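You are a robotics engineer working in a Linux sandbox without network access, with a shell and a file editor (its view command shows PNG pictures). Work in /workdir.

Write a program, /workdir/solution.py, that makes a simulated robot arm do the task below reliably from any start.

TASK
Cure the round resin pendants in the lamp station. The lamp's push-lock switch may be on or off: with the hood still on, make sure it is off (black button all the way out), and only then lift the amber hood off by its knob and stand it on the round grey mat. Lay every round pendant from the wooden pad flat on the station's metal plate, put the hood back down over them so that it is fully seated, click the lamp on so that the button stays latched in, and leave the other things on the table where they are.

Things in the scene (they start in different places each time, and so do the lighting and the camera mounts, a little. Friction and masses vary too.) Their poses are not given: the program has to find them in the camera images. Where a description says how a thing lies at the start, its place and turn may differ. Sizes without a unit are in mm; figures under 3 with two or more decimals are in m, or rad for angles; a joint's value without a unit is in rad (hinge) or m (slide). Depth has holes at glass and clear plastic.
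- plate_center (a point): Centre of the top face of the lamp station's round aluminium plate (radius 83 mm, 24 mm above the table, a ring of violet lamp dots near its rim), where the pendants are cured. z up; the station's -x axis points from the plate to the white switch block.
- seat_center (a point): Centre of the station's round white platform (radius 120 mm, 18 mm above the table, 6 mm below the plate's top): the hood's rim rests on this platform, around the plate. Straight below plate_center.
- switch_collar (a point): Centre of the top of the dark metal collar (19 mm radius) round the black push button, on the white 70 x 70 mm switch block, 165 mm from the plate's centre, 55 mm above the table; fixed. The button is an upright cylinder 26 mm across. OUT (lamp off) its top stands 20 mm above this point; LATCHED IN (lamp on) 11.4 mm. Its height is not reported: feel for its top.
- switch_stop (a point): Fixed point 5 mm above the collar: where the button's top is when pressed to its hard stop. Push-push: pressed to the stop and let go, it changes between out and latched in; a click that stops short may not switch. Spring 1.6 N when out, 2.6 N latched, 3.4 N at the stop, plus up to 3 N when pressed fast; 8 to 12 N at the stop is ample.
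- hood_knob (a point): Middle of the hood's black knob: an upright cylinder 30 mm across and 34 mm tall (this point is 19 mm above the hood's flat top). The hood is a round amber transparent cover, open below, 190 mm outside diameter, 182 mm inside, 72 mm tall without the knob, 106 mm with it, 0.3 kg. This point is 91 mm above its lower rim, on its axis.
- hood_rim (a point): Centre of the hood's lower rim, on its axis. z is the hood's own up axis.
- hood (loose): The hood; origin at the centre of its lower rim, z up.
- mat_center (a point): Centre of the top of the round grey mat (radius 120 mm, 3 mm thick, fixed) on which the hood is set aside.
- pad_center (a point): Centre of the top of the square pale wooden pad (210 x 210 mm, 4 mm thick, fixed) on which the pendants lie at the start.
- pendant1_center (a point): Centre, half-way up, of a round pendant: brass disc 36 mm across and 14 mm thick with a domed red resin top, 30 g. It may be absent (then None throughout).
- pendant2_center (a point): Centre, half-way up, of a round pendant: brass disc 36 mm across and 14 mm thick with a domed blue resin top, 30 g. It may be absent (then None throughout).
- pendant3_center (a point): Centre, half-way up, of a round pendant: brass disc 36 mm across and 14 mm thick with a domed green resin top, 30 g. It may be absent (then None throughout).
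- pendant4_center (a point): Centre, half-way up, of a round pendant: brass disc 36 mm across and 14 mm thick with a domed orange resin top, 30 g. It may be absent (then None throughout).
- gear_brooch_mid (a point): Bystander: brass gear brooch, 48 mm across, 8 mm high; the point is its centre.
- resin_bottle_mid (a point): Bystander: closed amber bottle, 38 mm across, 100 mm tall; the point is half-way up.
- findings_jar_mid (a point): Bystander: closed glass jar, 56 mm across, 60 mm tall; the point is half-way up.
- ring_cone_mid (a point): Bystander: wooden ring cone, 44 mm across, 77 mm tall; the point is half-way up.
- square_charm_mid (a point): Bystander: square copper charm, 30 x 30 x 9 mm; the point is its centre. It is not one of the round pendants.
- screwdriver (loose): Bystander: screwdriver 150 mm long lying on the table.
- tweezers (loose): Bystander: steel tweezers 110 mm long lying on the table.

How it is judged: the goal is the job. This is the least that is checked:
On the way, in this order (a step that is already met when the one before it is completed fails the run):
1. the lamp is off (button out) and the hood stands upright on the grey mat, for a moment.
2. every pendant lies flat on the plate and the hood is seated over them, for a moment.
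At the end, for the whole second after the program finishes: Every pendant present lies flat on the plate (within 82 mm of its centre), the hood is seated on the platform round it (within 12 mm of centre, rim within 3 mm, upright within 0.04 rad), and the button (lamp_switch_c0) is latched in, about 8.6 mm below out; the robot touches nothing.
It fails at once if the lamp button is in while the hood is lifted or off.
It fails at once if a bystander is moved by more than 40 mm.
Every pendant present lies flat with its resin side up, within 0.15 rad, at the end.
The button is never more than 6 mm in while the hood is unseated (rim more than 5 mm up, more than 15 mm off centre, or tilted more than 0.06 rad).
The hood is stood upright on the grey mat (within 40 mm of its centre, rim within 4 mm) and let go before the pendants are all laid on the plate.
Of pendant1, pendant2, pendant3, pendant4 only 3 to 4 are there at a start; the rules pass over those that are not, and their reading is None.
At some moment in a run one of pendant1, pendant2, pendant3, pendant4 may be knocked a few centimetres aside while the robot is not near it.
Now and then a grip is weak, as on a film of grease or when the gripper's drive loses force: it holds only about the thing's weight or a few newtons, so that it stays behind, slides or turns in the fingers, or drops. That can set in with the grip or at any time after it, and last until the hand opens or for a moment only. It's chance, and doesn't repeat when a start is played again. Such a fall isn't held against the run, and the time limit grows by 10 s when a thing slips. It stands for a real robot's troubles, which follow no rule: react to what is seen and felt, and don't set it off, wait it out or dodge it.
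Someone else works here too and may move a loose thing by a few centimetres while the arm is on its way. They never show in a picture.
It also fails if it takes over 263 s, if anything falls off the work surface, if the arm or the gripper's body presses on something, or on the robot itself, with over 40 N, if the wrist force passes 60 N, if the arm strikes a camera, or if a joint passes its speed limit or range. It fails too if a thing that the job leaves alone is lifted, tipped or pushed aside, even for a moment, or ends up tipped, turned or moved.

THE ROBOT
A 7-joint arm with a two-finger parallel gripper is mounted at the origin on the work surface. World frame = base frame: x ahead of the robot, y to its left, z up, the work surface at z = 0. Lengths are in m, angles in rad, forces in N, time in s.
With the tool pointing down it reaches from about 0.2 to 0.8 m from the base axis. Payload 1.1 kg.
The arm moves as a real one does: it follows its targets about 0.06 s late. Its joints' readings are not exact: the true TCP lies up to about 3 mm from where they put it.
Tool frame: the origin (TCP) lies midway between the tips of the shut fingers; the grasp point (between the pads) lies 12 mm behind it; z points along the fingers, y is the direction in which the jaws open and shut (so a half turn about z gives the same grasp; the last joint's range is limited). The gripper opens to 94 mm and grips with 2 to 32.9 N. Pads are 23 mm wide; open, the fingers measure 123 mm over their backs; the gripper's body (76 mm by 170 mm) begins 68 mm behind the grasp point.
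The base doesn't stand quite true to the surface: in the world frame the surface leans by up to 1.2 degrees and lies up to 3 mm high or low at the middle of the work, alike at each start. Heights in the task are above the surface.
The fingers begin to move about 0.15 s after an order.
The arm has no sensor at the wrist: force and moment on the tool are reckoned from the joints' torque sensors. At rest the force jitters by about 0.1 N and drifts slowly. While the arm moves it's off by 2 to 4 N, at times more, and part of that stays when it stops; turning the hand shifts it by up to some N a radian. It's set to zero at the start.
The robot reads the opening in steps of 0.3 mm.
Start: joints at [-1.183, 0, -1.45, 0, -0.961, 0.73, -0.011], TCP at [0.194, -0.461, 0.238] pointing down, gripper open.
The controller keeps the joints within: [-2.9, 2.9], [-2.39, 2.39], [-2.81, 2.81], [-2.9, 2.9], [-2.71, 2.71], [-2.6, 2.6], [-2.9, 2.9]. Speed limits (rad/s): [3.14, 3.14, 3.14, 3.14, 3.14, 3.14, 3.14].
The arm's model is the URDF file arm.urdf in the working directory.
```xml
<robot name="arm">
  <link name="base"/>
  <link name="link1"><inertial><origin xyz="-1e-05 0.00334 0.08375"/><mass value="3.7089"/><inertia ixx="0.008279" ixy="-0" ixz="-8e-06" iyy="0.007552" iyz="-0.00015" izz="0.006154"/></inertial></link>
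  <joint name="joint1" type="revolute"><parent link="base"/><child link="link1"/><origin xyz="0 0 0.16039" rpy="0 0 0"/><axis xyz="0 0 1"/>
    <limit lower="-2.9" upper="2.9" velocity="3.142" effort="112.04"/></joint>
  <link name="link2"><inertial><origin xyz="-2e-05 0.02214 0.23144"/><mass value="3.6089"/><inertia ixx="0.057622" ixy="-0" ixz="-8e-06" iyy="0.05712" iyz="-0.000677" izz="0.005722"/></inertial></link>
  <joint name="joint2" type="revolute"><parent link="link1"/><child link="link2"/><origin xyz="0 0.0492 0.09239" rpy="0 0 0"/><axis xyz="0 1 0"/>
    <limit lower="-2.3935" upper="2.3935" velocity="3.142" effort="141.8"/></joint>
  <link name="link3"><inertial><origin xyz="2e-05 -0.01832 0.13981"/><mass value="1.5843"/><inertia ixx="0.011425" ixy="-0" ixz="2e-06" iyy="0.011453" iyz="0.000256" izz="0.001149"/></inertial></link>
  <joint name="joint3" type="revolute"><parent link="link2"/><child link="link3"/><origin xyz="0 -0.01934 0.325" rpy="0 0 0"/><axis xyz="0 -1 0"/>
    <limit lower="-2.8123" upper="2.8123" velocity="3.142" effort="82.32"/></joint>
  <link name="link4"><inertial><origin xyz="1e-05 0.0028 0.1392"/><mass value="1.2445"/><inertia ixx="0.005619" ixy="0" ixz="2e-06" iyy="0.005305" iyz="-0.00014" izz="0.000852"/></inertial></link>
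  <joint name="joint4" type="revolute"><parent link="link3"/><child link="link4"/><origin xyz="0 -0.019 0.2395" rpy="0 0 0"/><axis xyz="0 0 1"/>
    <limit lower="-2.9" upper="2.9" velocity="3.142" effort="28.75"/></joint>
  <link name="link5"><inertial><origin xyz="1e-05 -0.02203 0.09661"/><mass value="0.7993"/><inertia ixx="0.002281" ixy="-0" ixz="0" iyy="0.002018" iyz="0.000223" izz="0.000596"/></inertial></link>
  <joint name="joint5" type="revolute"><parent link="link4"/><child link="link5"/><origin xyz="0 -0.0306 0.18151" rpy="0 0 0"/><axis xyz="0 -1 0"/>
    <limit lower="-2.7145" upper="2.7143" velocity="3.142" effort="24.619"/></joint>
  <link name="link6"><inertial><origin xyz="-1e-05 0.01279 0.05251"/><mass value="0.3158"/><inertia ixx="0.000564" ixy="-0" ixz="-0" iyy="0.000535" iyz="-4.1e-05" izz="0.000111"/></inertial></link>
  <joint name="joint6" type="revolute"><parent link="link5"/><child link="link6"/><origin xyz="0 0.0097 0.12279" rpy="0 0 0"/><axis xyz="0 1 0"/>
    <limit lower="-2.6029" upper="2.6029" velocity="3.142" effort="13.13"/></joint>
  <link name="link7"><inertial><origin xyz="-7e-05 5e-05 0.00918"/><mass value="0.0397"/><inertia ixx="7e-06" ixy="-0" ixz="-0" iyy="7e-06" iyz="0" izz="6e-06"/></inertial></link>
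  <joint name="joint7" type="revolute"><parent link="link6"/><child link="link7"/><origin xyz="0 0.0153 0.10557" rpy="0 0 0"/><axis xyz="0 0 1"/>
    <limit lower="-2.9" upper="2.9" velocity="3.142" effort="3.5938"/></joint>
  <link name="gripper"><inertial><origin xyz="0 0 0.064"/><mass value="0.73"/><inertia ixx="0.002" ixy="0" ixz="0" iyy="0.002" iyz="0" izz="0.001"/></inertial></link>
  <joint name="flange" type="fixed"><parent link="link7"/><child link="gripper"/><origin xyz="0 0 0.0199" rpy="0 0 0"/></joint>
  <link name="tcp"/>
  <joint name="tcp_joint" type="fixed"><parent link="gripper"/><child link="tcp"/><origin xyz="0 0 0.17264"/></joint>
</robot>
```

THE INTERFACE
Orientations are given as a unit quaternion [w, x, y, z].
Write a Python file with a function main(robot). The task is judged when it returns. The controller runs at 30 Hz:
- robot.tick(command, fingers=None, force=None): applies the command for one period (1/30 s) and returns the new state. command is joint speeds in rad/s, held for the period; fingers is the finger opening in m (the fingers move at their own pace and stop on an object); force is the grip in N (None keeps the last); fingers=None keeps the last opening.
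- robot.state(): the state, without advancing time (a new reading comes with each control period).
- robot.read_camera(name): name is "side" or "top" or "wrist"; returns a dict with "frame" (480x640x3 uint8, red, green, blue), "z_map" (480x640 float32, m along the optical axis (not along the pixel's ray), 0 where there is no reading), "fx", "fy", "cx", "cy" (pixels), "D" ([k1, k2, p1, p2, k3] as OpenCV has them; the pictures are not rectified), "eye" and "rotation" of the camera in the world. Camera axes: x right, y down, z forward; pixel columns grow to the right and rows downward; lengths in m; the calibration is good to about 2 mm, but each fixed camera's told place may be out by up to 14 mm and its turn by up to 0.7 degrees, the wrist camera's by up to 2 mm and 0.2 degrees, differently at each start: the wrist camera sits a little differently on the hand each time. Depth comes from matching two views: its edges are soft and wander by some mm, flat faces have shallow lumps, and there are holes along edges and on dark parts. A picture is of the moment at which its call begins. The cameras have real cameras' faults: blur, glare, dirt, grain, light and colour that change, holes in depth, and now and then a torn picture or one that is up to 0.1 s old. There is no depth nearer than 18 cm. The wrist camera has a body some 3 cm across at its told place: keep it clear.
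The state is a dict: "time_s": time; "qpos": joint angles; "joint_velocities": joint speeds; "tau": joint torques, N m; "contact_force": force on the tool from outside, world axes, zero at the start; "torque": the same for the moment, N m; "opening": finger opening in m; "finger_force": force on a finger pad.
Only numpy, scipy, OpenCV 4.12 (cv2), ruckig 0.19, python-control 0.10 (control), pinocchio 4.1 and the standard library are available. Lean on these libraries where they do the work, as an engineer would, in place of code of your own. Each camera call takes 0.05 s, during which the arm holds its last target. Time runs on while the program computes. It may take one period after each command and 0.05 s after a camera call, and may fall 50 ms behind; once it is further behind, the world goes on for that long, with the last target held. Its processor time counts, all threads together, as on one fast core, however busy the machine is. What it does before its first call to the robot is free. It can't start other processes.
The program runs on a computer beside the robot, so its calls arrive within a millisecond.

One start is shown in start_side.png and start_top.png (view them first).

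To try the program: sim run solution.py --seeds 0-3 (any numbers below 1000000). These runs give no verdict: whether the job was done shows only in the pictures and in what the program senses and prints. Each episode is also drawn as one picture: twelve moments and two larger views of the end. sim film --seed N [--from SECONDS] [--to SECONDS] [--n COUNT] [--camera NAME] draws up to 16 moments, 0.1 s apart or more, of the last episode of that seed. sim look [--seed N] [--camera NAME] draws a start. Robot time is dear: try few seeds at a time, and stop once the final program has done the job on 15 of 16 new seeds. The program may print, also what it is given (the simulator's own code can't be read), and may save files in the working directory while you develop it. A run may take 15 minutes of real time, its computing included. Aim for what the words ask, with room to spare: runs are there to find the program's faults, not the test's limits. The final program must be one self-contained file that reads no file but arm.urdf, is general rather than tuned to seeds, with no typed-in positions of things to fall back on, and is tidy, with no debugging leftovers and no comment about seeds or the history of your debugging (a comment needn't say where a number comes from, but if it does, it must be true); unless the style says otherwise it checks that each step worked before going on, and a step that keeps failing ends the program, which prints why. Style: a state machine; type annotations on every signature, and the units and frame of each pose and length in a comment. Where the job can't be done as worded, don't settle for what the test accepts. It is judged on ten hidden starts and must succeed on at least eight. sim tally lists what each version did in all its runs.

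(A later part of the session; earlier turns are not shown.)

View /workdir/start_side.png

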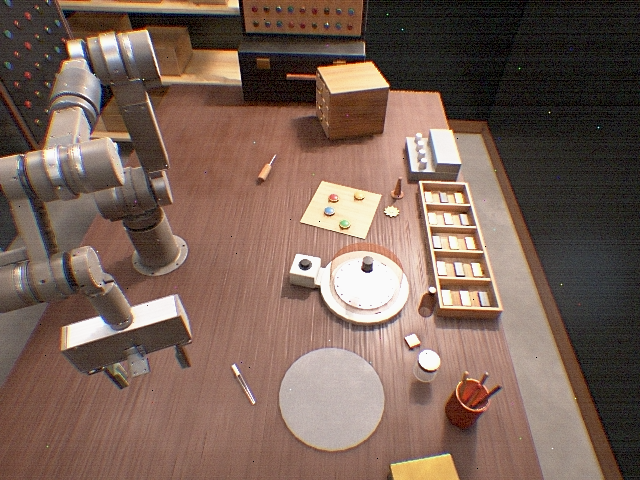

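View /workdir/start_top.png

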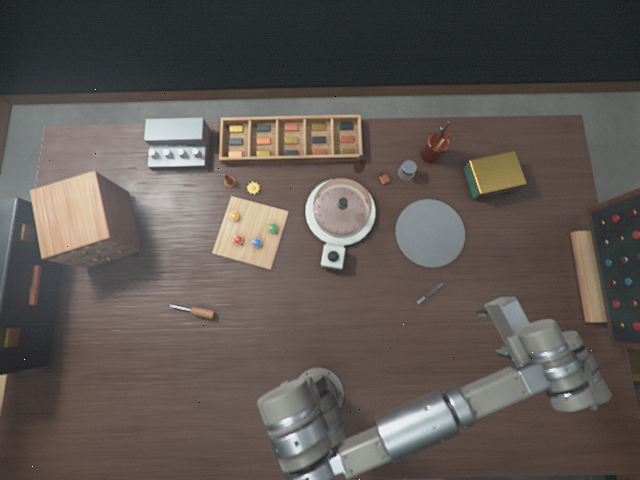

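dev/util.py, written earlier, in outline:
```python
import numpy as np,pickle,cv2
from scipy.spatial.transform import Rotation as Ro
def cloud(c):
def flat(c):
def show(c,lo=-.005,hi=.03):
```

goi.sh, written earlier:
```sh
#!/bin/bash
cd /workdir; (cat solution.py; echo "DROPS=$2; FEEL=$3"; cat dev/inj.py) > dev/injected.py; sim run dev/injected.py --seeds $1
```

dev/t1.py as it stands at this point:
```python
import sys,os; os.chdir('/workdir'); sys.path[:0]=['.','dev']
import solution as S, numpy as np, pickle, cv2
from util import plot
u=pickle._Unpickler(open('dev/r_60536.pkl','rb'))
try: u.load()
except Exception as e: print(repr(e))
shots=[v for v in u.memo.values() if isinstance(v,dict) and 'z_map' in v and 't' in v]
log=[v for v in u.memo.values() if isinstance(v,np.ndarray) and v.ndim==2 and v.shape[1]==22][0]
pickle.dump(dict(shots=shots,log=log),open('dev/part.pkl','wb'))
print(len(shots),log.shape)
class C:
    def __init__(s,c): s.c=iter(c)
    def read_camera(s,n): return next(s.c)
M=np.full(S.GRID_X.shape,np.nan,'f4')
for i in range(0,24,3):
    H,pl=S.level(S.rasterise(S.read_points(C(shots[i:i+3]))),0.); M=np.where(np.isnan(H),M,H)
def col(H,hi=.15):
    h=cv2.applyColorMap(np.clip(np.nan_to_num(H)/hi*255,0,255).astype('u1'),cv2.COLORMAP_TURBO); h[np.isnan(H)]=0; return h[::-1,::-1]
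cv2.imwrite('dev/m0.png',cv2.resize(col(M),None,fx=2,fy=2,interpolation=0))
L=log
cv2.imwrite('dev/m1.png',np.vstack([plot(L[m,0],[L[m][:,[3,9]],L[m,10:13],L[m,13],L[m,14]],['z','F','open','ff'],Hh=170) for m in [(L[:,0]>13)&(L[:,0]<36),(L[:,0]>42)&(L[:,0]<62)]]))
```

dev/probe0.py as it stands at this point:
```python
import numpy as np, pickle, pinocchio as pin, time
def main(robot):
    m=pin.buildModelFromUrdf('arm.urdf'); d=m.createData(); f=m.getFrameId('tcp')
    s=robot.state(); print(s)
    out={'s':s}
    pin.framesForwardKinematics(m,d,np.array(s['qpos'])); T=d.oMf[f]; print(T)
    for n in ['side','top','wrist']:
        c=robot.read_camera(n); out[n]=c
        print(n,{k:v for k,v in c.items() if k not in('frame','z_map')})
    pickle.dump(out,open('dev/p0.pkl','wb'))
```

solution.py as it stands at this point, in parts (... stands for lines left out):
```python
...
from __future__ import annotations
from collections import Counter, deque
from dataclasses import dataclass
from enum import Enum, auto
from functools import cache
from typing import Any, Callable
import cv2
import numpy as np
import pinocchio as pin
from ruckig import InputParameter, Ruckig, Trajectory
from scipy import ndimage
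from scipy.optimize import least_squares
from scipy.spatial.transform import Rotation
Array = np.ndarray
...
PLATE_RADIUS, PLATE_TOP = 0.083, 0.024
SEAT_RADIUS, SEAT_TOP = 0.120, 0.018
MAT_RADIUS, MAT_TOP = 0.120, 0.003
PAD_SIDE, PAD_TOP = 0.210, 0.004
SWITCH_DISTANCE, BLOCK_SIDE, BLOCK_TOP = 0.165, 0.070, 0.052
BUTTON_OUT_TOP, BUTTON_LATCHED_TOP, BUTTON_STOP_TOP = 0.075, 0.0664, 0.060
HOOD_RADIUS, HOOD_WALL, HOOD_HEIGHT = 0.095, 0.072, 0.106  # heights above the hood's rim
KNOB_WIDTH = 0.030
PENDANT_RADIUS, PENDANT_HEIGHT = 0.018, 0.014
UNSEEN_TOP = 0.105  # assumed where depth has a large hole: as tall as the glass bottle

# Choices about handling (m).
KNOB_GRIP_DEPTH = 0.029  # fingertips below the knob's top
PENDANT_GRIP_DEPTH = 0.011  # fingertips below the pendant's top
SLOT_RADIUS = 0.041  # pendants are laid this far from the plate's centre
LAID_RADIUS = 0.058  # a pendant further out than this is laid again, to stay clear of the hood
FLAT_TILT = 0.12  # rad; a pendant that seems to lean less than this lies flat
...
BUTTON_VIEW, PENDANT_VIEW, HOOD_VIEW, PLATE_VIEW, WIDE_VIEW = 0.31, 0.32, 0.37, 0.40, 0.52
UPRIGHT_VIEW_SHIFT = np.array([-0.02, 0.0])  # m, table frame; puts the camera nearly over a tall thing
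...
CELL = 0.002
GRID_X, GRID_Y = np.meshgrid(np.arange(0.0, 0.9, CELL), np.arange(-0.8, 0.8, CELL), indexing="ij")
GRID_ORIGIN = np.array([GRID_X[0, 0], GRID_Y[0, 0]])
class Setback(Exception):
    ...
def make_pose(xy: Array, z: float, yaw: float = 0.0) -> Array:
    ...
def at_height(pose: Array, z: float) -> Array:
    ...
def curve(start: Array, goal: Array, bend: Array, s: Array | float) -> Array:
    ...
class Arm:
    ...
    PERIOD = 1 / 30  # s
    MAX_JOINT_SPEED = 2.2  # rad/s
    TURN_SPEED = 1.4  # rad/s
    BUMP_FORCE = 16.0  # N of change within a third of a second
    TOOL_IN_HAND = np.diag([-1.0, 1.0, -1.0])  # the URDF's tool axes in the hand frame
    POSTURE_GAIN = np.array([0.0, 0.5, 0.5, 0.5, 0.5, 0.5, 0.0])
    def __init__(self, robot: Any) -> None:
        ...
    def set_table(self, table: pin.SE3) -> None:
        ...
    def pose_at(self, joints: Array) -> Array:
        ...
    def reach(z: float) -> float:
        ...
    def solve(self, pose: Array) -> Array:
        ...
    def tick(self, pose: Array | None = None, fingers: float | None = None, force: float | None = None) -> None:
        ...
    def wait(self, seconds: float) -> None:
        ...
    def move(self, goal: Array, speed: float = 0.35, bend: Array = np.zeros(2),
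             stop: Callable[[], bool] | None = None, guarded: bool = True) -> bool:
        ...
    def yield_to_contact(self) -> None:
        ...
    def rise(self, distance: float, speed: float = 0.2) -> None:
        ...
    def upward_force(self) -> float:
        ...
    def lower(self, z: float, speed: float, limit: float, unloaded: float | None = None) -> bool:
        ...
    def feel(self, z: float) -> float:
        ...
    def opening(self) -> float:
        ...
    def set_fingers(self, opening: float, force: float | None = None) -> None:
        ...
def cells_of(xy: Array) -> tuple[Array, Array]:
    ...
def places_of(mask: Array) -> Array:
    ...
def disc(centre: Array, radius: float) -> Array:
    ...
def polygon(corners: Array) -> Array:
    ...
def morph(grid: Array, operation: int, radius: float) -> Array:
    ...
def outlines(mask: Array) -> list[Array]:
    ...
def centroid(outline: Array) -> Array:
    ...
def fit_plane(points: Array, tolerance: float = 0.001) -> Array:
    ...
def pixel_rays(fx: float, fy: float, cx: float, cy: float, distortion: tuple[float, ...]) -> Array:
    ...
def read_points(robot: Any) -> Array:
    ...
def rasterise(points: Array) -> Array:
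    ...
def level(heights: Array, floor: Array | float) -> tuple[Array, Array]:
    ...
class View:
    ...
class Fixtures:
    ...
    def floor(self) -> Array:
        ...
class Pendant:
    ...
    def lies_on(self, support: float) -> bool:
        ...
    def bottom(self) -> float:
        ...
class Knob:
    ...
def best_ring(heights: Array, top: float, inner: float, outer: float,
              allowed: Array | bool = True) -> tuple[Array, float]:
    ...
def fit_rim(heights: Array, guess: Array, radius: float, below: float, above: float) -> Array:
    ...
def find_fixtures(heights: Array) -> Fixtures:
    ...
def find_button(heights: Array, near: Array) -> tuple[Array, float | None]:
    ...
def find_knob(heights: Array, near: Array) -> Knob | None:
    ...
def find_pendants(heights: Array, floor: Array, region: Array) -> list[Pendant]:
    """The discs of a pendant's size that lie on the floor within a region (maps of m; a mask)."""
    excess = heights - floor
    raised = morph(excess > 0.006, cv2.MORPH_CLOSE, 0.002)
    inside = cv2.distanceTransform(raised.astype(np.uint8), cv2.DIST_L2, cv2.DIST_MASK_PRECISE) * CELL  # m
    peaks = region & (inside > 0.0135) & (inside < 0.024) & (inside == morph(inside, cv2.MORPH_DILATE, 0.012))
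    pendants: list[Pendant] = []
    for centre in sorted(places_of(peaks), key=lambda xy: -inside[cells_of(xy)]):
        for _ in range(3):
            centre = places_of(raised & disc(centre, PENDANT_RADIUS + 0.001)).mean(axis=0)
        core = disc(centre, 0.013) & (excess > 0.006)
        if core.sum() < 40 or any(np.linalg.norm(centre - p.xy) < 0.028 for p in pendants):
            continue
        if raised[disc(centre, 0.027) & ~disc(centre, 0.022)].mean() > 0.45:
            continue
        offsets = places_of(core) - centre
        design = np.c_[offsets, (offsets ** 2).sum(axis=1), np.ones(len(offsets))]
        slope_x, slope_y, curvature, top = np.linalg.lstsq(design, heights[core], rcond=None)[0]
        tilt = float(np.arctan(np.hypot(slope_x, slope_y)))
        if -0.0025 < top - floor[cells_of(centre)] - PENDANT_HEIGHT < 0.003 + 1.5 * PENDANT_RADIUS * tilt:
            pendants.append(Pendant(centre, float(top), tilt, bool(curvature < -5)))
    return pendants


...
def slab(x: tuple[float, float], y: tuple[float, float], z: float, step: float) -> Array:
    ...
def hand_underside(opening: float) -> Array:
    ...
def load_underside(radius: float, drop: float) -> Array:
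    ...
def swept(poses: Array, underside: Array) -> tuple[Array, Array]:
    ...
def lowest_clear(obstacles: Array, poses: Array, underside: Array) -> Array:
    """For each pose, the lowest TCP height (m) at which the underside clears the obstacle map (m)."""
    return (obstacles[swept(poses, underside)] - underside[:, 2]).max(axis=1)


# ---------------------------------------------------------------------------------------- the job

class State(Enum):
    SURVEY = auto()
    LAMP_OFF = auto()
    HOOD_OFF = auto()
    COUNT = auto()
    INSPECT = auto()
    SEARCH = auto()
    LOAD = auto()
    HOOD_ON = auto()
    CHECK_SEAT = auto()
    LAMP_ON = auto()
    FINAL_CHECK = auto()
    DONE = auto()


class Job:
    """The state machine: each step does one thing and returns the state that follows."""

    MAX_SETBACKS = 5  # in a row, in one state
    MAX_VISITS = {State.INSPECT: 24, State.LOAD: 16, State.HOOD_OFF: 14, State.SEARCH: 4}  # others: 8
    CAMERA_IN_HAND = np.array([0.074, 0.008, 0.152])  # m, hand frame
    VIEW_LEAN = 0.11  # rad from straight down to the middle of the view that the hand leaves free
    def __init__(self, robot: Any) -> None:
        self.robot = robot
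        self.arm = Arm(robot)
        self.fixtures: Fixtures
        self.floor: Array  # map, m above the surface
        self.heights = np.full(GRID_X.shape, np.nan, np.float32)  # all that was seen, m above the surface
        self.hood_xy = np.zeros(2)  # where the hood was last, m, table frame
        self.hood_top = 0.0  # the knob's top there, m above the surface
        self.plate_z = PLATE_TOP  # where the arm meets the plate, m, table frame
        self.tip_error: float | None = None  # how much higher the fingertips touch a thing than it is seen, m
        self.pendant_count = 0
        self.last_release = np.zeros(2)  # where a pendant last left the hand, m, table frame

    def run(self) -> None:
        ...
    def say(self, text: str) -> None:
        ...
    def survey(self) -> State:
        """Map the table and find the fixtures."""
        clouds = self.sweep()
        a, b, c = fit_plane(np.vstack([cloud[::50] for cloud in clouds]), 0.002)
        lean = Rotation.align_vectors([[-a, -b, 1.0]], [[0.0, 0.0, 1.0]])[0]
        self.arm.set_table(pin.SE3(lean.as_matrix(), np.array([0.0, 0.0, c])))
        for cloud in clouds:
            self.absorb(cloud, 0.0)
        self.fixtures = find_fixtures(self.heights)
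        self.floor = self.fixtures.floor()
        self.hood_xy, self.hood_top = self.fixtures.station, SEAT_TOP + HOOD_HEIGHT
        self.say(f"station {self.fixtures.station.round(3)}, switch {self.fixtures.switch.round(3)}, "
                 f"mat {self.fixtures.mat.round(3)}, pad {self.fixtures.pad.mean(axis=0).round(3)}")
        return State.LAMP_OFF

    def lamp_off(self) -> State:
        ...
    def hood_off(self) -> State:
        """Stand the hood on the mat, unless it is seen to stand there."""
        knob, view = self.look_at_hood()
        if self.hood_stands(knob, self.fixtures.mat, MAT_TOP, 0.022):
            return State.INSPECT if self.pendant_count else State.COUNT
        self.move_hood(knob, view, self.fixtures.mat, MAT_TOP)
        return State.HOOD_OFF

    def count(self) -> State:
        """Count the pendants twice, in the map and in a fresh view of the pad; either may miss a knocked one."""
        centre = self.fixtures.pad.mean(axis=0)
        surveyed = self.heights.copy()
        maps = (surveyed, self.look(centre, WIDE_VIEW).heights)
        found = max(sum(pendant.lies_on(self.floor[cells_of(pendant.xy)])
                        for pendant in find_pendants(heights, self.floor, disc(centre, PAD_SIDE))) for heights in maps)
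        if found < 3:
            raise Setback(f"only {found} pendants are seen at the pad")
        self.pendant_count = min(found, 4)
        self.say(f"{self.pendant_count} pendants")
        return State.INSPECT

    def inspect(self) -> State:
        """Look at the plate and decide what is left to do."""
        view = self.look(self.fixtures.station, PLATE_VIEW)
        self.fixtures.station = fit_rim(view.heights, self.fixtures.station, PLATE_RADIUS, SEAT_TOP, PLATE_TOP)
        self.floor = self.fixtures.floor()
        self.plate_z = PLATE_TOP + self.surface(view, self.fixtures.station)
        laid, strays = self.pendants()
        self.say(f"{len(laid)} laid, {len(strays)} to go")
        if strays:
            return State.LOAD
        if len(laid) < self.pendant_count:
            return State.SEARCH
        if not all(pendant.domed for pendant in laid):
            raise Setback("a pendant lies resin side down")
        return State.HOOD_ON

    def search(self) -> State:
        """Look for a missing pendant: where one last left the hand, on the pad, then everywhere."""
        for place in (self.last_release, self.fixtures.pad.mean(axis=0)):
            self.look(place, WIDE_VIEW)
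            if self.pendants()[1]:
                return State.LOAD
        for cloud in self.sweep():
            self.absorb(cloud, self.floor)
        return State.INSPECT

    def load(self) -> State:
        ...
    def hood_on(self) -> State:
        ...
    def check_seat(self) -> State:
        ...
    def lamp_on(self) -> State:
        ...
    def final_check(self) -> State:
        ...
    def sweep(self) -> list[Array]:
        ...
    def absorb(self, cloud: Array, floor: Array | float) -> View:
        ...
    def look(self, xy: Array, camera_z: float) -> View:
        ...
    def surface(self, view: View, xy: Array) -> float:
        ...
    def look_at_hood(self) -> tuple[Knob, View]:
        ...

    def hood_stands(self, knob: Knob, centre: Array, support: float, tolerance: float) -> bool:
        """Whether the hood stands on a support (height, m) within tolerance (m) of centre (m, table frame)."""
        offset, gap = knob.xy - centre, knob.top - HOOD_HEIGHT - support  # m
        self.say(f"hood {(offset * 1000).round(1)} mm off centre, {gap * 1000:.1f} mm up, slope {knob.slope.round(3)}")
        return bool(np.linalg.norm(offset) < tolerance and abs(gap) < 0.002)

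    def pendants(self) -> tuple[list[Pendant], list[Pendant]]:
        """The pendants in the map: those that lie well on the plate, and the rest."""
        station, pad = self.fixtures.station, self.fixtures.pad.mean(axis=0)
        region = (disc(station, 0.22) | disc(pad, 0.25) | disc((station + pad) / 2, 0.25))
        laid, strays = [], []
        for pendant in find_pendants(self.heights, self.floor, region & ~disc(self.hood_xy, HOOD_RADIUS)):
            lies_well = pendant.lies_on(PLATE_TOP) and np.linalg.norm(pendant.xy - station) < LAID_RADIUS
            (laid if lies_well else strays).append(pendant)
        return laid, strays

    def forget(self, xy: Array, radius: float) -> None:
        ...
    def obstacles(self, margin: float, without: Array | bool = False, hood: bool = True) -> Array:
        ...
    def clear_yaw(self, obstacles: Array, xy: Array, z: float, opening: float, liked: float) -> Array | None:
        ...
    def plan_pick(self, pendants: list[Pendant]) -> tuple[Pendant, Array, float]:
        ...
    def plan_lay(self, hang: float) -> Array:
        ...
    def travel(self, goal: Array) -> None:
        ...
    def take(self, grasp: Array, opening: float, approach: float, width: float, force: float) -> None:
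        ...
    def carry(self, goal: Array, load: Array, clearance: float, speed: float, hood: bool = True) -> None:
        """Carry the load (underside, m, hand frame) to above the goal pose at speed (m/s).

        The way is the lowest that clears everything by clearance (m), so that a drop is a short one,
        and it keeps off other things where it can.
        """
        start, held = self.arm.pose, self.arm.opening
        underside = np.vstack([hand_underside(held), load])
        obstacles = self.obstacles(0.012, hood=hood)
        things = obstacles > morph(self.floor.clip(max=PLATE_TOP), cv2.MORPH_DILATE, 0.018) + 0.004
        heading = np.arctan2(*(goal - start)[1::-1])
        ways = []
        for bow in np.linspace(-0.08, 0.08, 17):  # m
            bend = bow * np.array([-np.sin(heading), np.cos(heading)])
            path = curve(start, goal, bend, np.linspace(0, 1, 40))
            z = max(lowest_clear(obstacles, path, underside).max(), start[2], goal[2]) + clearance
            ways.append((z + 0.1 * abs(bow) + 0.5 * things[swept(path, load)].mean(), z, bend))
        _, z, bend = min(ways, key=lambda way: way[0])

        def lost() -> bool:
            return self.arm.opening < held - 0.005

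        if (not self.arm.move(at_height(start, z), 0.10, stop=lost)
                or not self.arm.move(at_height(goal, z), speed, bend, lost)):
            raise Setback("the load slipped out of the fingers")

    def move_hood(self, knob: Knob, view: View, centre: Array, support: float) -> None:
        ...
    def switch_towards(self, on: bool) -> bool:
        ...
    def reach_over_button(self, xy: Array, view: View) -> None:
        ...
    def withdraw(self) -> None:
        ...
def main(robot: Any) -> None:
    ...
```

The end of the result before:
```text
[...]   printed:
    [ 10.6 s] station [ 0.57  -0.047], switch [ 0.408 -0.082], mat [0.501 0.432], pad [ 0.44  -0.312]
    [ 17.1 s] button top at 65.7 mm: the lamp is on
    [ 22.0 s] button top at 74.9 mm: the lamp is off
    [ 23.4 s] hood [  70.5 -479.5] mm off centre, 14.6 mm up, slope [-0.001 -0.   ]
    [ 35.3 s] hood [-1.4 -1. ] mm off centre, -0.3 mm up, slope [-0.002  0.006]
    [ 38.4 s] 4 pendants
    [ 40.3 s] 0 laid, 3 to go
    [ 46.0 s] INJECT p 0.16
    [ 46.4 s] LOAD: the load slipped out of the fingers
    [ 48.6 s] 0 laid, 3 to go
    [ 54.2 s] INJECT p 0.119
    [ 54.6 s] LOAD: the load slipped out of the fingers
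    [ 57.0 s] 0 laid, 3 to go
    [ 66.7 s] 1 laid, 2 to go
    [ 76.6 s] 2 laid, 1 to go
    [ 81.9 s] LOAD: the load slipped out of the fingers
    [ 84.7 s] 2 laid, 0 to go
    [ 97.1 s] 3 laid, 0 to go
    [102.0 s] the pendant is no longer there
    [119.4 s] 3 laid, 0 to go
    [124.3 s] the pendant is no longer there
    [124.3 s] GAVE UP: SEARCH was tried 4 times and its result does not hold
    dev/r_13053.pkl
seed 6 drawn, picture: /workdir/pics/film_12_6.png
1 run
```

```bash
cd /workdir; python3 - <<'E'
exec(open('dev/rp.py').read())
o=load(13053); ts=[s['t'] for s in o['shots'][::3]]
M=np.full(S.GRID_X.shape,np.nan,'f4'); ims=[]
for i,t in enumerate(ts):
    H=view(o,i,0. if i<7 else None)[0]; M=np.where(np.isnan(H),M,H)
    f=lambda H:[(p.xy.round(3).tolist(),round(p.top*1e3,1),round(p.tilt,2)) for p in S.find_pendants(H,o['floor'],np.ones(H.shape,bool))]
    if i>=6: print(round(t,1),'view',f(H),'\n     map',f(M))
    if round(t,1) in (10.6,35.3,38.4,48.6,57.0,84.7,97.1,102.0,119.4): ims.append(cv2.putText(col(M)[50:350,300:700].copy(),str(round(t,1)),(5,20),0,.7,(255,255,255),2))
ims+=[ims[0]*0]*(12-len(ims))
cv2.imwrite('dev/m0.png',np.vstack([np.hstack(ims[k:k+4]) for k in (0,4,8)]))
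cv2.imwrite('dev/m1.png',trace(o,79,84))
E
```

View /workdir/dev/m0.png

```text
10.6 view [] 
     map [([0.411, -0.314], 18.2, 0.03), ([0.42, -0.386], 18.7, 0.01), ([0.503, -0.285], 17.9, 0.03)]
13.3 view [] 
     map [([0.411, -0.314], 18.2, 0.03), ([0.42, -0.386], 18.7, 0.01), ([0.503, -0.285], 17.9, 0.03)]
22.0 view [([0.426, -0.257], 18.1, 0.01)] 
     map [([0.411, -0.314], 18.2, 0.03), ([0.42, -0.386], 18.7, 0.01), ([0.503, -0.285], 17.9, 0.03), ([0.426, -0.257], 18.1, 0.01)]
23.4 view [] 
     map [([0.411, -0.314], 18.2, 0.03), ([0.42, -0.386], 18.7, 0.01), ([0.426, -0.257], 18.1, 0.01), ([0.503, -0.286], 18.0, 0.03)]
35.3 view [] 
     map [([0.411, -0.314], 18.2, 0.03), ([0.42, -0.386], 18.7, 0.01), ([0.426, -0.257], 18.1, 0.01), ([0.503, -0.286], 18.0, 0.03)]
38.4 view [([0.418, -0.389], 18.1, 0.03), ([0.503, -0.287], 18.2, 0.04), ([0.425, -0.256], 17.9, 0.04)] 
     map [([0.418, -0.389], 18.1, 0.03), ([0.503, -0.287], 18.2, 0.04), ([0.425, -0.256], 17.9, 0.04)]
40.3 view [([0.503, -0.289], 18.1, 0.05)] 
     map [([0.503, -0.289], 18.1, 0.05), ([0.418, -0.389], 18.1, 0.03), ([0.425, -0.256], 17.9, 0.04)]
42.0 view [([0.503, -0.288], 18.3, 0.01)] 
     map [([0.426, -0.256], 18.1, 0.03), ([0.419, -0.389], 18.1, 0.03), ([0.503, -0.288], 18.3, 0.01)]
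48.6 view [([0.536, -0.199], 17.1, 0.15)] 
     map [([0.536, -0.199], 17.1, 0.15), ([0.426, -0.256], 18.1, 0.03), ([0.419, -0.389], 18.1, 0.03)]
50.1 view [([0.536, -0.197], 16.7, 0.15)] 
     map [([0.426, -0.256], 18.1, 0.03), ([0.419, -0.389], 18.1, 0.03), ([0.536, -0.197], 16.7, 0.15)]
57.0 view [([0.554, -0.148], 35.1, 0.18)] 
     map [([0.426, -0.256], 18.1, 0.03), ([0.554, -0.148], 35.1, 0.18), ([0.419, -0.389], 18.1, 0.03)]
58.4 view [([0.554, -0.147], 35.2, 0.19)] 
     map [([0.426, -0.256], 18.1, 0.03), ([0.554, -0.147], 35.2, 0.19), ([0.419, -0.389], 18.1, 0.03)]
66.7 view [([0.587, -0.01], 38.2, 0.01)] 
     map [([0.426, -0.256], 18.1, 0.03), ([0.587, -0.01], 38.2, 0.01), ([0.419, -0.389], 18.1, 0.03)]
68.4 view [([0.426, -0.256], 18.2, 0.02), ([0.42, -0.39], 18.2, 0.04)] 
     map [([0.426, -0.256], 18.2, 0.02), ([0.587, -0.01], 38.2, 0.01), ([0.42, -0.39], 18.2, 0.04)]
76.6 view [([0.587, -0.01], 38.1, 0.0), ([0.533, -0.031], 38.1, 0.01)] 
     map [([0.587, -0.01], 38.1, 0.0), ([0.426, -0.256], 18.2, 0.02), ([0.42, -0.39], 18.2, 0.04), ([0.533, -0.031], 38.1, 0.01)]
78.7 view [([0.42, -0.389], 18.3, 0.01)] 
     map [([0.587, -0.01], 38.1, 0.0), ([0.533, -0.031], 38.1, 0.01), ([0.42, -0.389], 18.3, 0.01)]
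84.7 view [([0.587, -0.01], 38.0, 0.01), ([0.533, -0.031], 38.0, 0.02)] 
     map [([0.587, -0.01], 38.0, 0.01), ([0.533, -0.031], 38.0, 0.02), ([0.42, -0.389], 18.3, 0.01)]
86.8 view [([0.417, -0.387], 18.3, 0.01)] 
     map [([0.587, -0.01], 38.0, 0.01), ([0.533, -0.031], 38.0, 0.02), ([0.417, -0.387], 18.3, 0.01)]
88.3 view [([0.418, -0.387], 18.3, 0.01)] 
     map [([0.587, -0.01], 38.0, 0.01), ([0.418, -0.387], 18.3, 0.01), ([0.533, -0.031], 38.0, 0.02)]
97.1 view [([0.587, -0.01], 38.1, 0.0), ([0.607, -0.069], 38.1, 0.01), ([0.533, -0.031], 38.0, 0.02)] 
     map [([0.587, -0.01], 38.1, 0.0), ([0.418, -0.387], 18.3, 0.01), ([0.607, -0.069], 38.1, 0.01), ([0.533, -0.031], 38.0, 0.02)]
98.4 view [([0.587, -0.011], 37.5, 0.02), ([0.533, -0.032], 38.1, 0.03), ([0.607, -0.07], 38.0, 0.03)] 
     map [([0.418, -0.387], 18.3, 0.01), ([0.587, -0.011], 37.5, 0.02), ([0.533, -0.032], 38.1, 0.03), ([0.607, -0.07], 38.0, 0.03)]
100.2 view [([0.532, -0.031], 37.9, 0.04), ([0.408, -0.079], 76.2, 0.28)] 
     map [([0.587, -0.011], 37.5, 0.02), ([0.533, -0.03], 37.9, 0.03), ([0.607, -0.07], 38.0, 0.03), ([0.408, -0.079], 76.2, 0.3)]
102.0 view [] 
     map [([0.587, -0.011], 37.5, 0.02), ([0.533, -0.03], 37.9, 0.03), ([0.607, -0.07], 38.0, 0.03)]
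103.9 view [([0.587, -0.011], 37.6, 0.01), ([0.534, -0.032], 38.2, 0.03), ([0.607, -0.069], 38.3, 0.02)] 
     map [([0.587, -0.011], 37.6, 0.01), ([0.534, -0.032], 38.2, 0.03), ([0.607, -0.069], 38.3, 0.02)]
105.7 view [([0.533, -0.03], 38.0, 0.01)] 
     map [([0.587, -0.011], 37.6, 0.01), ([0.533, -0.03], 38.0, 0.01), ([0.607, -0.069], 38.3, 0.02)]
108.4 view [] 
     map [([0.587, -0.011], 37.6, 0.01), ([0.533, -0.03], 38.0, 0.01), ([0.607, -0.069], 38.3, 0.02)]
109.8 view [] 
     map [([0.587, -0.011], 37.6, 0.01), ([0.533, -0.03], 38.0, 0.01), ([0.607, -0.069], 38.3, 0.02)]
111.2 view [([0.794, -0.154], 20.7, 0.92), ([0.824, -0.156], 13.9, 1.04), ([0.407, -0.078], 76.1, 0.27)] 
     map [([0.587, -0.011], 37.6, 0.01), ([0.533, -0.03], 38.0, 0.01), ([0.607, -0.067], 38.5, 0.0), ([0.407, -0.078], 76.2, 0.28)]
112.6 view [([0.587, -0.008], 37.9, 0.02), ([0.533, -0.029], 38.4, 0.04), ([0.606, -0.067], 38.0, 0.03)] 
     map [([0.587, -0.008], 37.9, 0.02), ([0.533, -0.029], 38.4, 0.04), ([0.606, -0.067], 38.0, 0.03)]
114.0 view [] 
     map [([0.587, -0.008], 37.9, 0.02), ([0.533, -0.029], 38.4, 0.04), ([0.606, -0.067], 38.0, 0.03)]
115.4 view [] 
     map [([0.587, -0.008], 37.9, 0.02), ([0.533, -0.029], 38.4, 0.04), ([0.606, -0.067], 38.0, 0.03)]
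116.7 view [] 
     map [([0.587, -0.008], 37.9, 0.02), ([0.533, -0.029], 38.4, 0.04), ([0.606, -0.067], 38.0, 0.03)]
119.4 view [([0.587, -0.011], 38.1, 0.01), ([0.607, -0.069], 38.1, 0.0), ([0.533, -0.031], 38.0, 0.02)] 
     map [([0.587, -0.011], 38.1, 0.01), ([0.607, -0.069], 38.1, 0.0), ([0.533, -0.031], 38.0, 0.02)]
120.7 view [([0.587, -0.01], 37.7, 0.01), ([0.607, -0.069], 38.4, 0.02), ([0.533, -0.032], 38.1, 0.04)] 
     map [([0.587, -0.01], 37.7, 0.01), ([0.607, -0.069], 38.4, 0.02), ([0.533, -0.032], 38.1, 0.04)]
122.5 view [([0.408, -0.079], 76.3, 0.29), ([0.532, -0.031], 37.9, 0.05)] 
     map [([0.587, -0.01], 37.7, 0.01), ([0.607, -0.069], 38.4, 0.02), ([0.533, -0.03], 38.0, 0.03), ([0.408, -0.079], 76.4, 0.32)]
124.3 view [] 
     map [([0.587, -0.01], 37.7, 0.01), ([0.607, -0.069], 38.4, 0.02), ([0.533, -0.03], 38.0, 0.03)]
```

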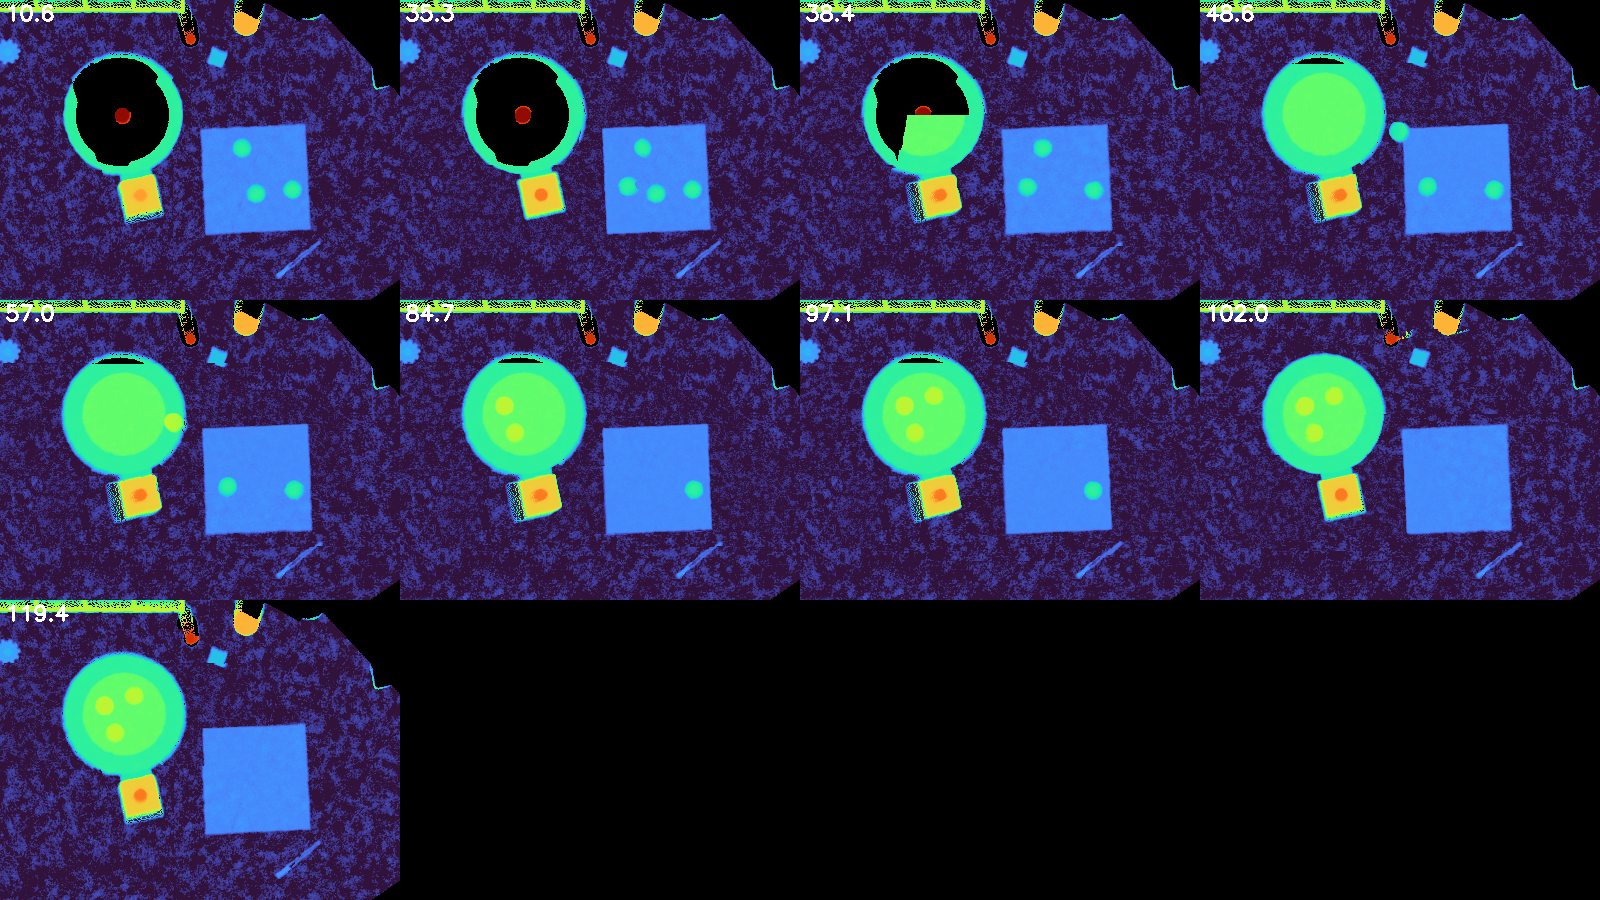

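```bash
cd /workdir; python3 - <<'E'
s=open('solution.py').read()
def rep(a,b):
    global s
    assert s.count(a)==1,(s.count(a),a); s=s.replace(a,b)
a=s.index('    def count(self)'); b=s.index('    def inspect')
s=s[:a]+'''    def count(self) -> State:
        """Count the pendants in a single view of the pad, in which none can appear twice."""
        self.pendant_count = self.count_at_pad(self.look(self.fixtures.pad.mean(axis=0), WIDE_VIEW).heights)
        self.say(f"{self.pendant_count} pendants seen on the pad, {self.surveyed_count} in the survey")
        return State.INSPECT

'''+s[b:]
rep('''        self.pendant_count = 0
''','''        self.pendant_count = 0  # at least so many are there
        self.surveyed_count = 0  # likely so many; one knocked during the survey may be counted twice
''')
rep('''        self.say(f"station {''','''        self.surveyed_count = self.count_at_pad(self.heights)
        self.say(f"station {''')
rep('''        if len(laid) < self.pendant_count:
            return State.SEARCH
''','''        self.pendant_count = max(self.pendant_count, len(laid))
        if len(laid) < max(self.pendant_count, self.surveyed_count, FEWEST_PENDANTS):
            return State.SEARCH
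''')
rep('''            self.absorb(cloud, self.floor)
        return State.INSPECT
''','''            self.absorb(cloud, self.floor)
        self.surveyed_count = 0
        return State.INSPECT
''')
rep('''UNSEEN_TOP =''','''FEWEST_PENDANTS = 3
UNSEEN_TOP =''')
rep('''    def pendants(self)''','''    def count_at_pad(self, heights: Array) -> int:
        """How many pendants lie flat on or beside the pad in a map (m above the surface)."""
        region = disc(self.fixtures.pad.mean(axis=0), PAD_SIDE) & (self.floor <= PAD_TOP)
        return sum(pendant.domed and pendant.lies_on(self.floor[cells_of(pendant.xy)])
                   for pendant in find_pendants(heights, self.floor, region))

    def pendants(self)''')
rep('''        region = (disc(station, 0.22) | disc(pad, 0.25) | disc((station + pad) / 2, 0.25))
''','''        region = disc(station, 0.17) | disc(pad, 0.22) | disc((station + pad) / 2, 0.20)
        region &= ~disc(self.fixtures.switch, 0.028) & ~disc(self.hood_xy, HOOD_RADIUS)  # button and knob are round too
''')
rep('region & ~disc(self.hood_xy, HOOD_RADIUS)):','region):')
rep('State.SEARCH: 4}','State.SEARCH: 6}')
rep('np.linspace(-0.08, 0.08, 17)','np.linspace(-0.12, 0.12, 25)')
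rep('''        if -0.0025 < top - floor[cells_of(centre)] - PENDANT_HEIGHT < 0.003 + 1.5 * PENDANT_RADIUS * tilt:
''','''        surplus = top - floor[cells_of(centre)] - PENDANT_HEIGHT  # m; a leaning pendant stands higher
        if tilt < 0.85 and -0.0025 < surplus < 0.003 + 1.2 * PENDANT_RADIUS * tilt:
''')
open('solution.py','w').write(s)
E
pyflakes solution.py; dev/goi.sh 6 "[('p',.150)]" "False; RIM=.079"
```

```text
seed 6: ran (87.17 s, 0.48 s of it while the program computed)
  peaks (forces smoothed over 0.04 s; joint_speed as a share of its limit): {'wrist_N': 8.11, 'joint_speed': 0.52}; upsets: ['pendant1 knocked at 19.1 s']
  printed:
    [ 10.6 s] station [ 0.57  -0.047], switch [ 0.408 -0.082], mat [0.501 0.432], pad [ 0.44  -0.312]
    [ 17.1 s] button top at 65.7 mm: the lamp is on
    [ 22.1 s] button top at 74.9 mm: the lamp is off
    [ 23.5 s] hood [  70.6 -479.6] mm off centre, 14.6 mm up, slope [-0.002  0.006]
    [ 35.4 s] hood [-1.4 -1. ] mm off centre, -0.3 mm up, slope [-0.004  0.004]
    [ 38.5 s] 3 pendants seen on the pad, 3 in the survey
    [ 40.3 s] 0 laid, 3 to go
    [ 46.1 s] INJECT p 0.15
    [ 46.5 s] LOAD: the load slipped out of the fingers
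    [ 48.6 s] 0 laid, 3 to go
    [ 58.6 s] 1 laid, 2 to go
    [ 68.5 s] 2 laid, 1 to go
    [ 79.4 s] 3 laid, 0 to go
    [ 79.4 s] INSPECT: a pendant lies resin side down
    [ 80.8 s] 3 laid, 0 to go
    [ 80.8 s] INSPECT: a pendant lies resin side down
    [ 82.1 s] 3 laid, 0 to go
    [ 82.1 s] INSPECT: a pendant lies resin side down
    [ 83.4 s] 3 laid, 0 to go
    [ 83.4 s] INSPECT: a pendant lies resin side down
    [ 84.8 s] 3 laid, 0 to go
    [ 84.8 s] INSPECT: a pendant lies resin side down
    [ 85.6 s] GAVE UP: INSPECT keeps failing: a pendant lies resin side down
    dev/r_13053.pkl
seed 6 drawn, picture: /workdir/pics/film_13_6.png
1 run
```

```bash
cd /workdir; sim film --seed 6 --from 46 --to 47 --n 9 --camera wrist; python3 - <<'E'
exec(open('dev/rp.py').read())
o=load(13053); ts=[s['t'] for s in o['shots'][::3]]; ims=[]
for i,t in enumerate(ts):
    if t<40: continue
    H=view(o,i)[0]
    print(round(t,1),[(p.xy.round(3).tolist(),round(p.top*1e3,1),round(p.tilt,2),p.domed) for p in S.find_pendants(H,o['floor'],np.ones(H.shape,bool))])
    if 48<t<59 or 79<t<80: ims.append(o['shots'][3*i]['frame'])
cv2.imwrite('dev/m0.png',np.vstack([np.hstack(ims[:2]),np.hstack(ims[2:4])]))
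E
```

View /workdir/dev/m0.png

View /workdir/pics/film_13_6.png

```text
picture: /workdir/pics/part_2_6.png
40.3 [([0.503, -0.289], 18.2, 0.04, True)]
42.0 [([0.503, -0.288], 18.3, 0.0, True)]
48.6 [([0.538, -0.2], 17.1, 0.16, False)]
50.2 [([0.538, -0.199], 17.0, 0.16, False)]
58.6 [([0.588, -0.011], 38.1, 0.01, False)]
60.3 [([0.426, -0.256], 18.1, 0.01, True), ([0.419, -0.39], 18.3, 0.03, True)]
68.5 [([0.588, -0.011], 38.1, 0.0, False), ([0.533, -0.031], 38.1, 0.02, True)]
70.6 [([0.42, -0.389], 18.2, 0.01, True)]
79.4 [([0.642, -0.085], 38.0, 0.03, True), ([0.588, -0.011], 38.0, 0.01, False), ([0.534, -0.031], 38.0, 0.01, True)]
80.8 [([0.588, -0.011], 38.0, 0.01, False), ([0.642, -0.085], 38.0, 0.04, True), ([0.533, -0.031], 38.0, 0.01, True)]
82.1 [([0.588, -0.012], 38.1, 0.0, False), ([0.642, -0.085], 38.1, 0.04, True), ([0.533, -0.031], 38.1, 0.02, True)]
83.4 [([0.642, -0.085], 38.0, 0.04, True), ([0.588, -0.011], 38.1, 0.0, False), ([0.533, -0.031], 38.1, 0.01, True)]
84.8 [([0.588, -0.011], 38.1, 0.01, False), ([0.642, -0.085], 38.1, 0.04, True), ([0.533, -0.031], 38.1, 0.01, True)]
```

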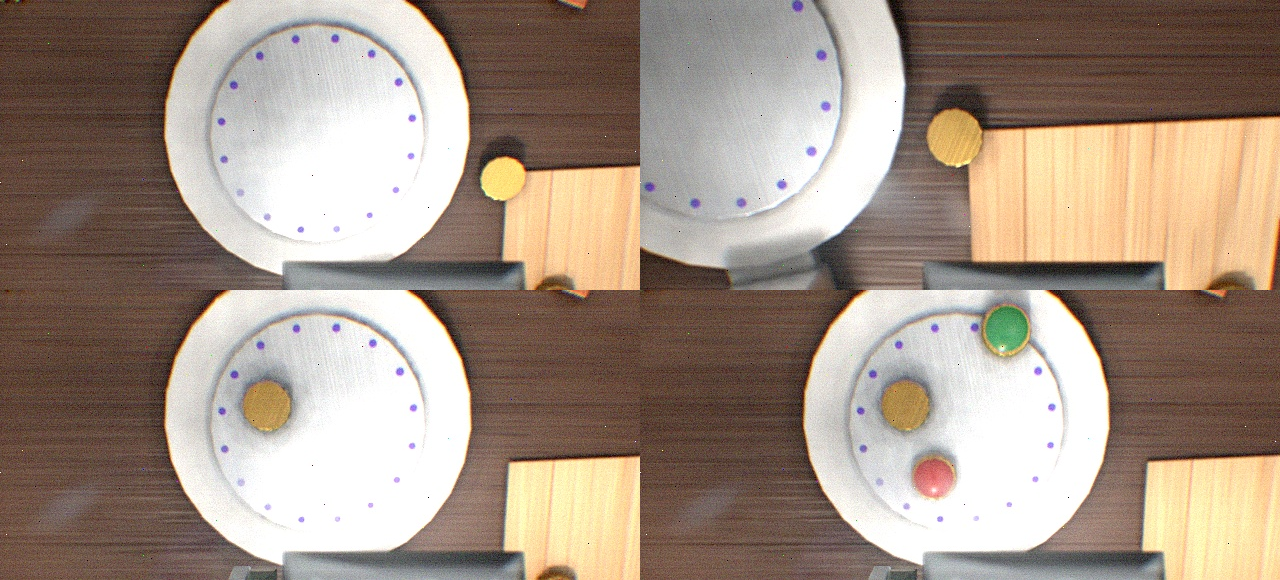

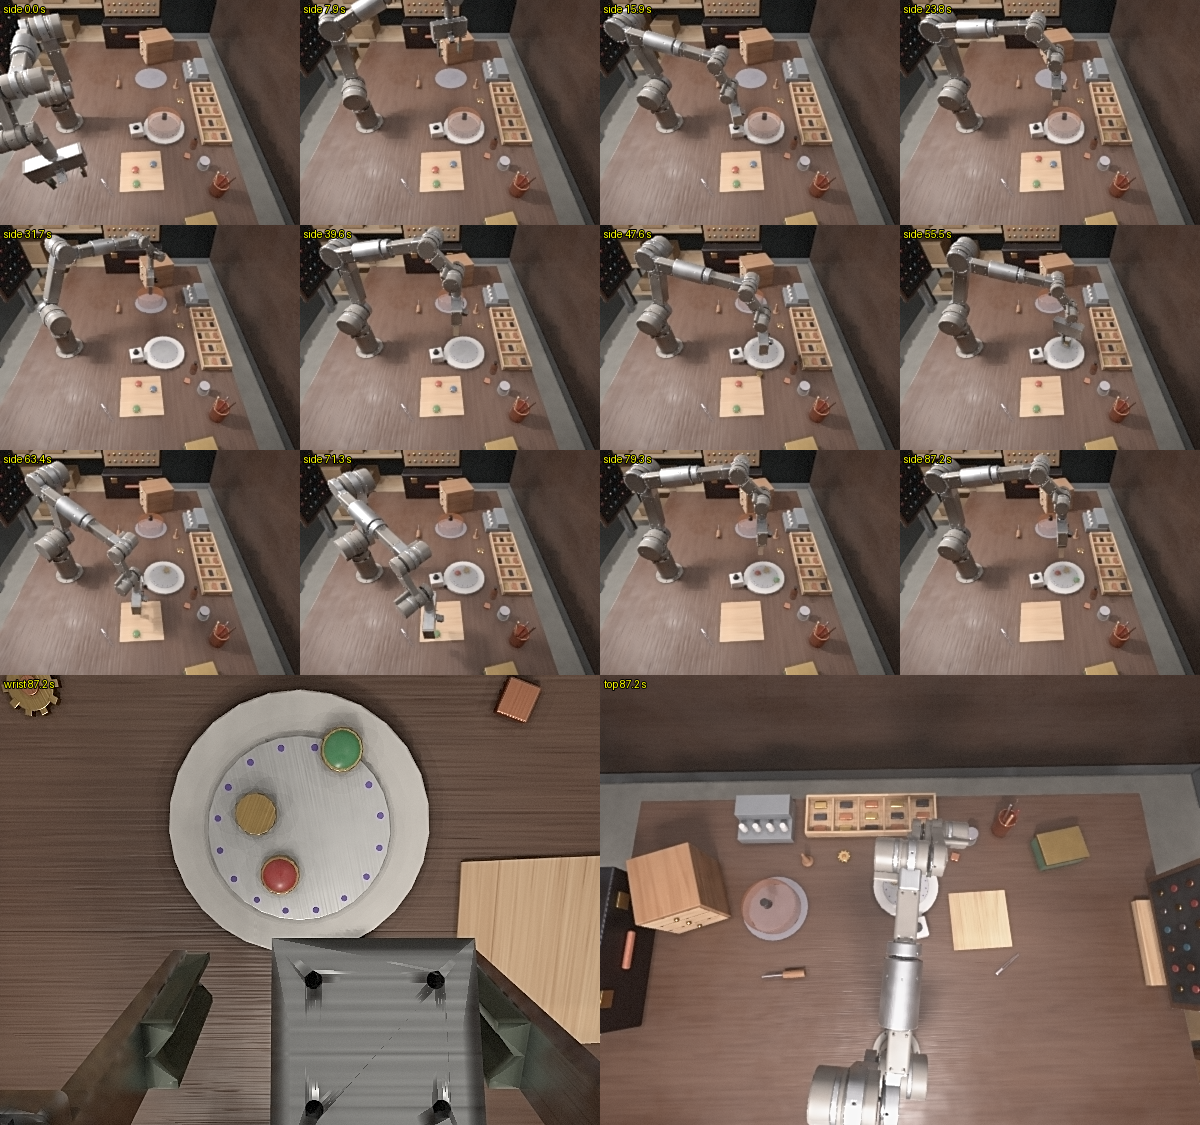

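```bash
cd /workdir; python3 - <<'E'
exec(open('dev/rp.py').read())
from util import cloud
import pinocchio as pin
o=pickle.load(open('dev/p0.pkl','rb'))
m=pin.buildModelFromUrdf('arm.urdf'); d=m.createData(); pin.framesForwardKinematics(m,d,o['s']['qpos']); T=d.oMf[m.getFrameId('tcp')]
im=np.zeros((800,1600,3),'u1')
for n,c in (('side',(0,255,0)),('top',(0,128,255))):
    P=cloud(o[n])[o[n]['z_map']>0]; Q=(P-T.translation)@T.rotation@np.diag([-1,1,-1]); Q=Q[(abs(Q[:,:2])<.15).all(1)&(Q[:,2]>-.02)&(Q[:,2]<.36)]
    for q in Q: cv2.circle(im,(int(400+q[0]*2000),int(750-q[2]*2000)),1,c); cv2.circle(im,(int(1200+q[1]*2000),int(750-q[2]*2000)),1,c)
for k in range(0,8): cv2.line(im,(0,750-100*k),(1600,750-100*k),(70,70,70))
for k in range(16): cv2.line(im,(100*k,0),(100*k,800),(70,70,70))
im[:320,640:960]=cv2.resize(o['side']['frame'][270:410,55:195,::-1],(320,320))
cv2.imwrite('dev/m0.png',im)
o=load(13053)
src=open('solution.py').read().replace('bool(curvature < -5)','round(curvature)'); G={'__name__':'solution'}; exec(src,G)
for n in (13053,12732,12741):
    o=load(n); print([p.domed for i in range(7,len(o['shots'])//3) for p in G['find_pendants'](view(o,i)[0],o['floor'],np.ones((450,800),bool))])
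E
```

View /workdir/dev/m0.png

```text
[-13, -14, -15, -14, -15, -15, -1, -1, -1, -14, -15, -1, -13, -14, -12, -1, -13, 0, -12, -13, -1, -12, -13, -12, -1, -13, -1, -12, -13]
[-14, -11, -14, -16, -13, -12, -13, -14, -15, -14, -14, -14, -14, -13, -12, -14, -14, -13, -14, -12, -14]
[-13, -13, -13, -13, -13, -13, -15, -14, -13, -13, -14, -13, -14, -13, -13, -14, -14, -14, -13, -14, -14, -13, -14, -13, -12, -15, -12, -14]
```

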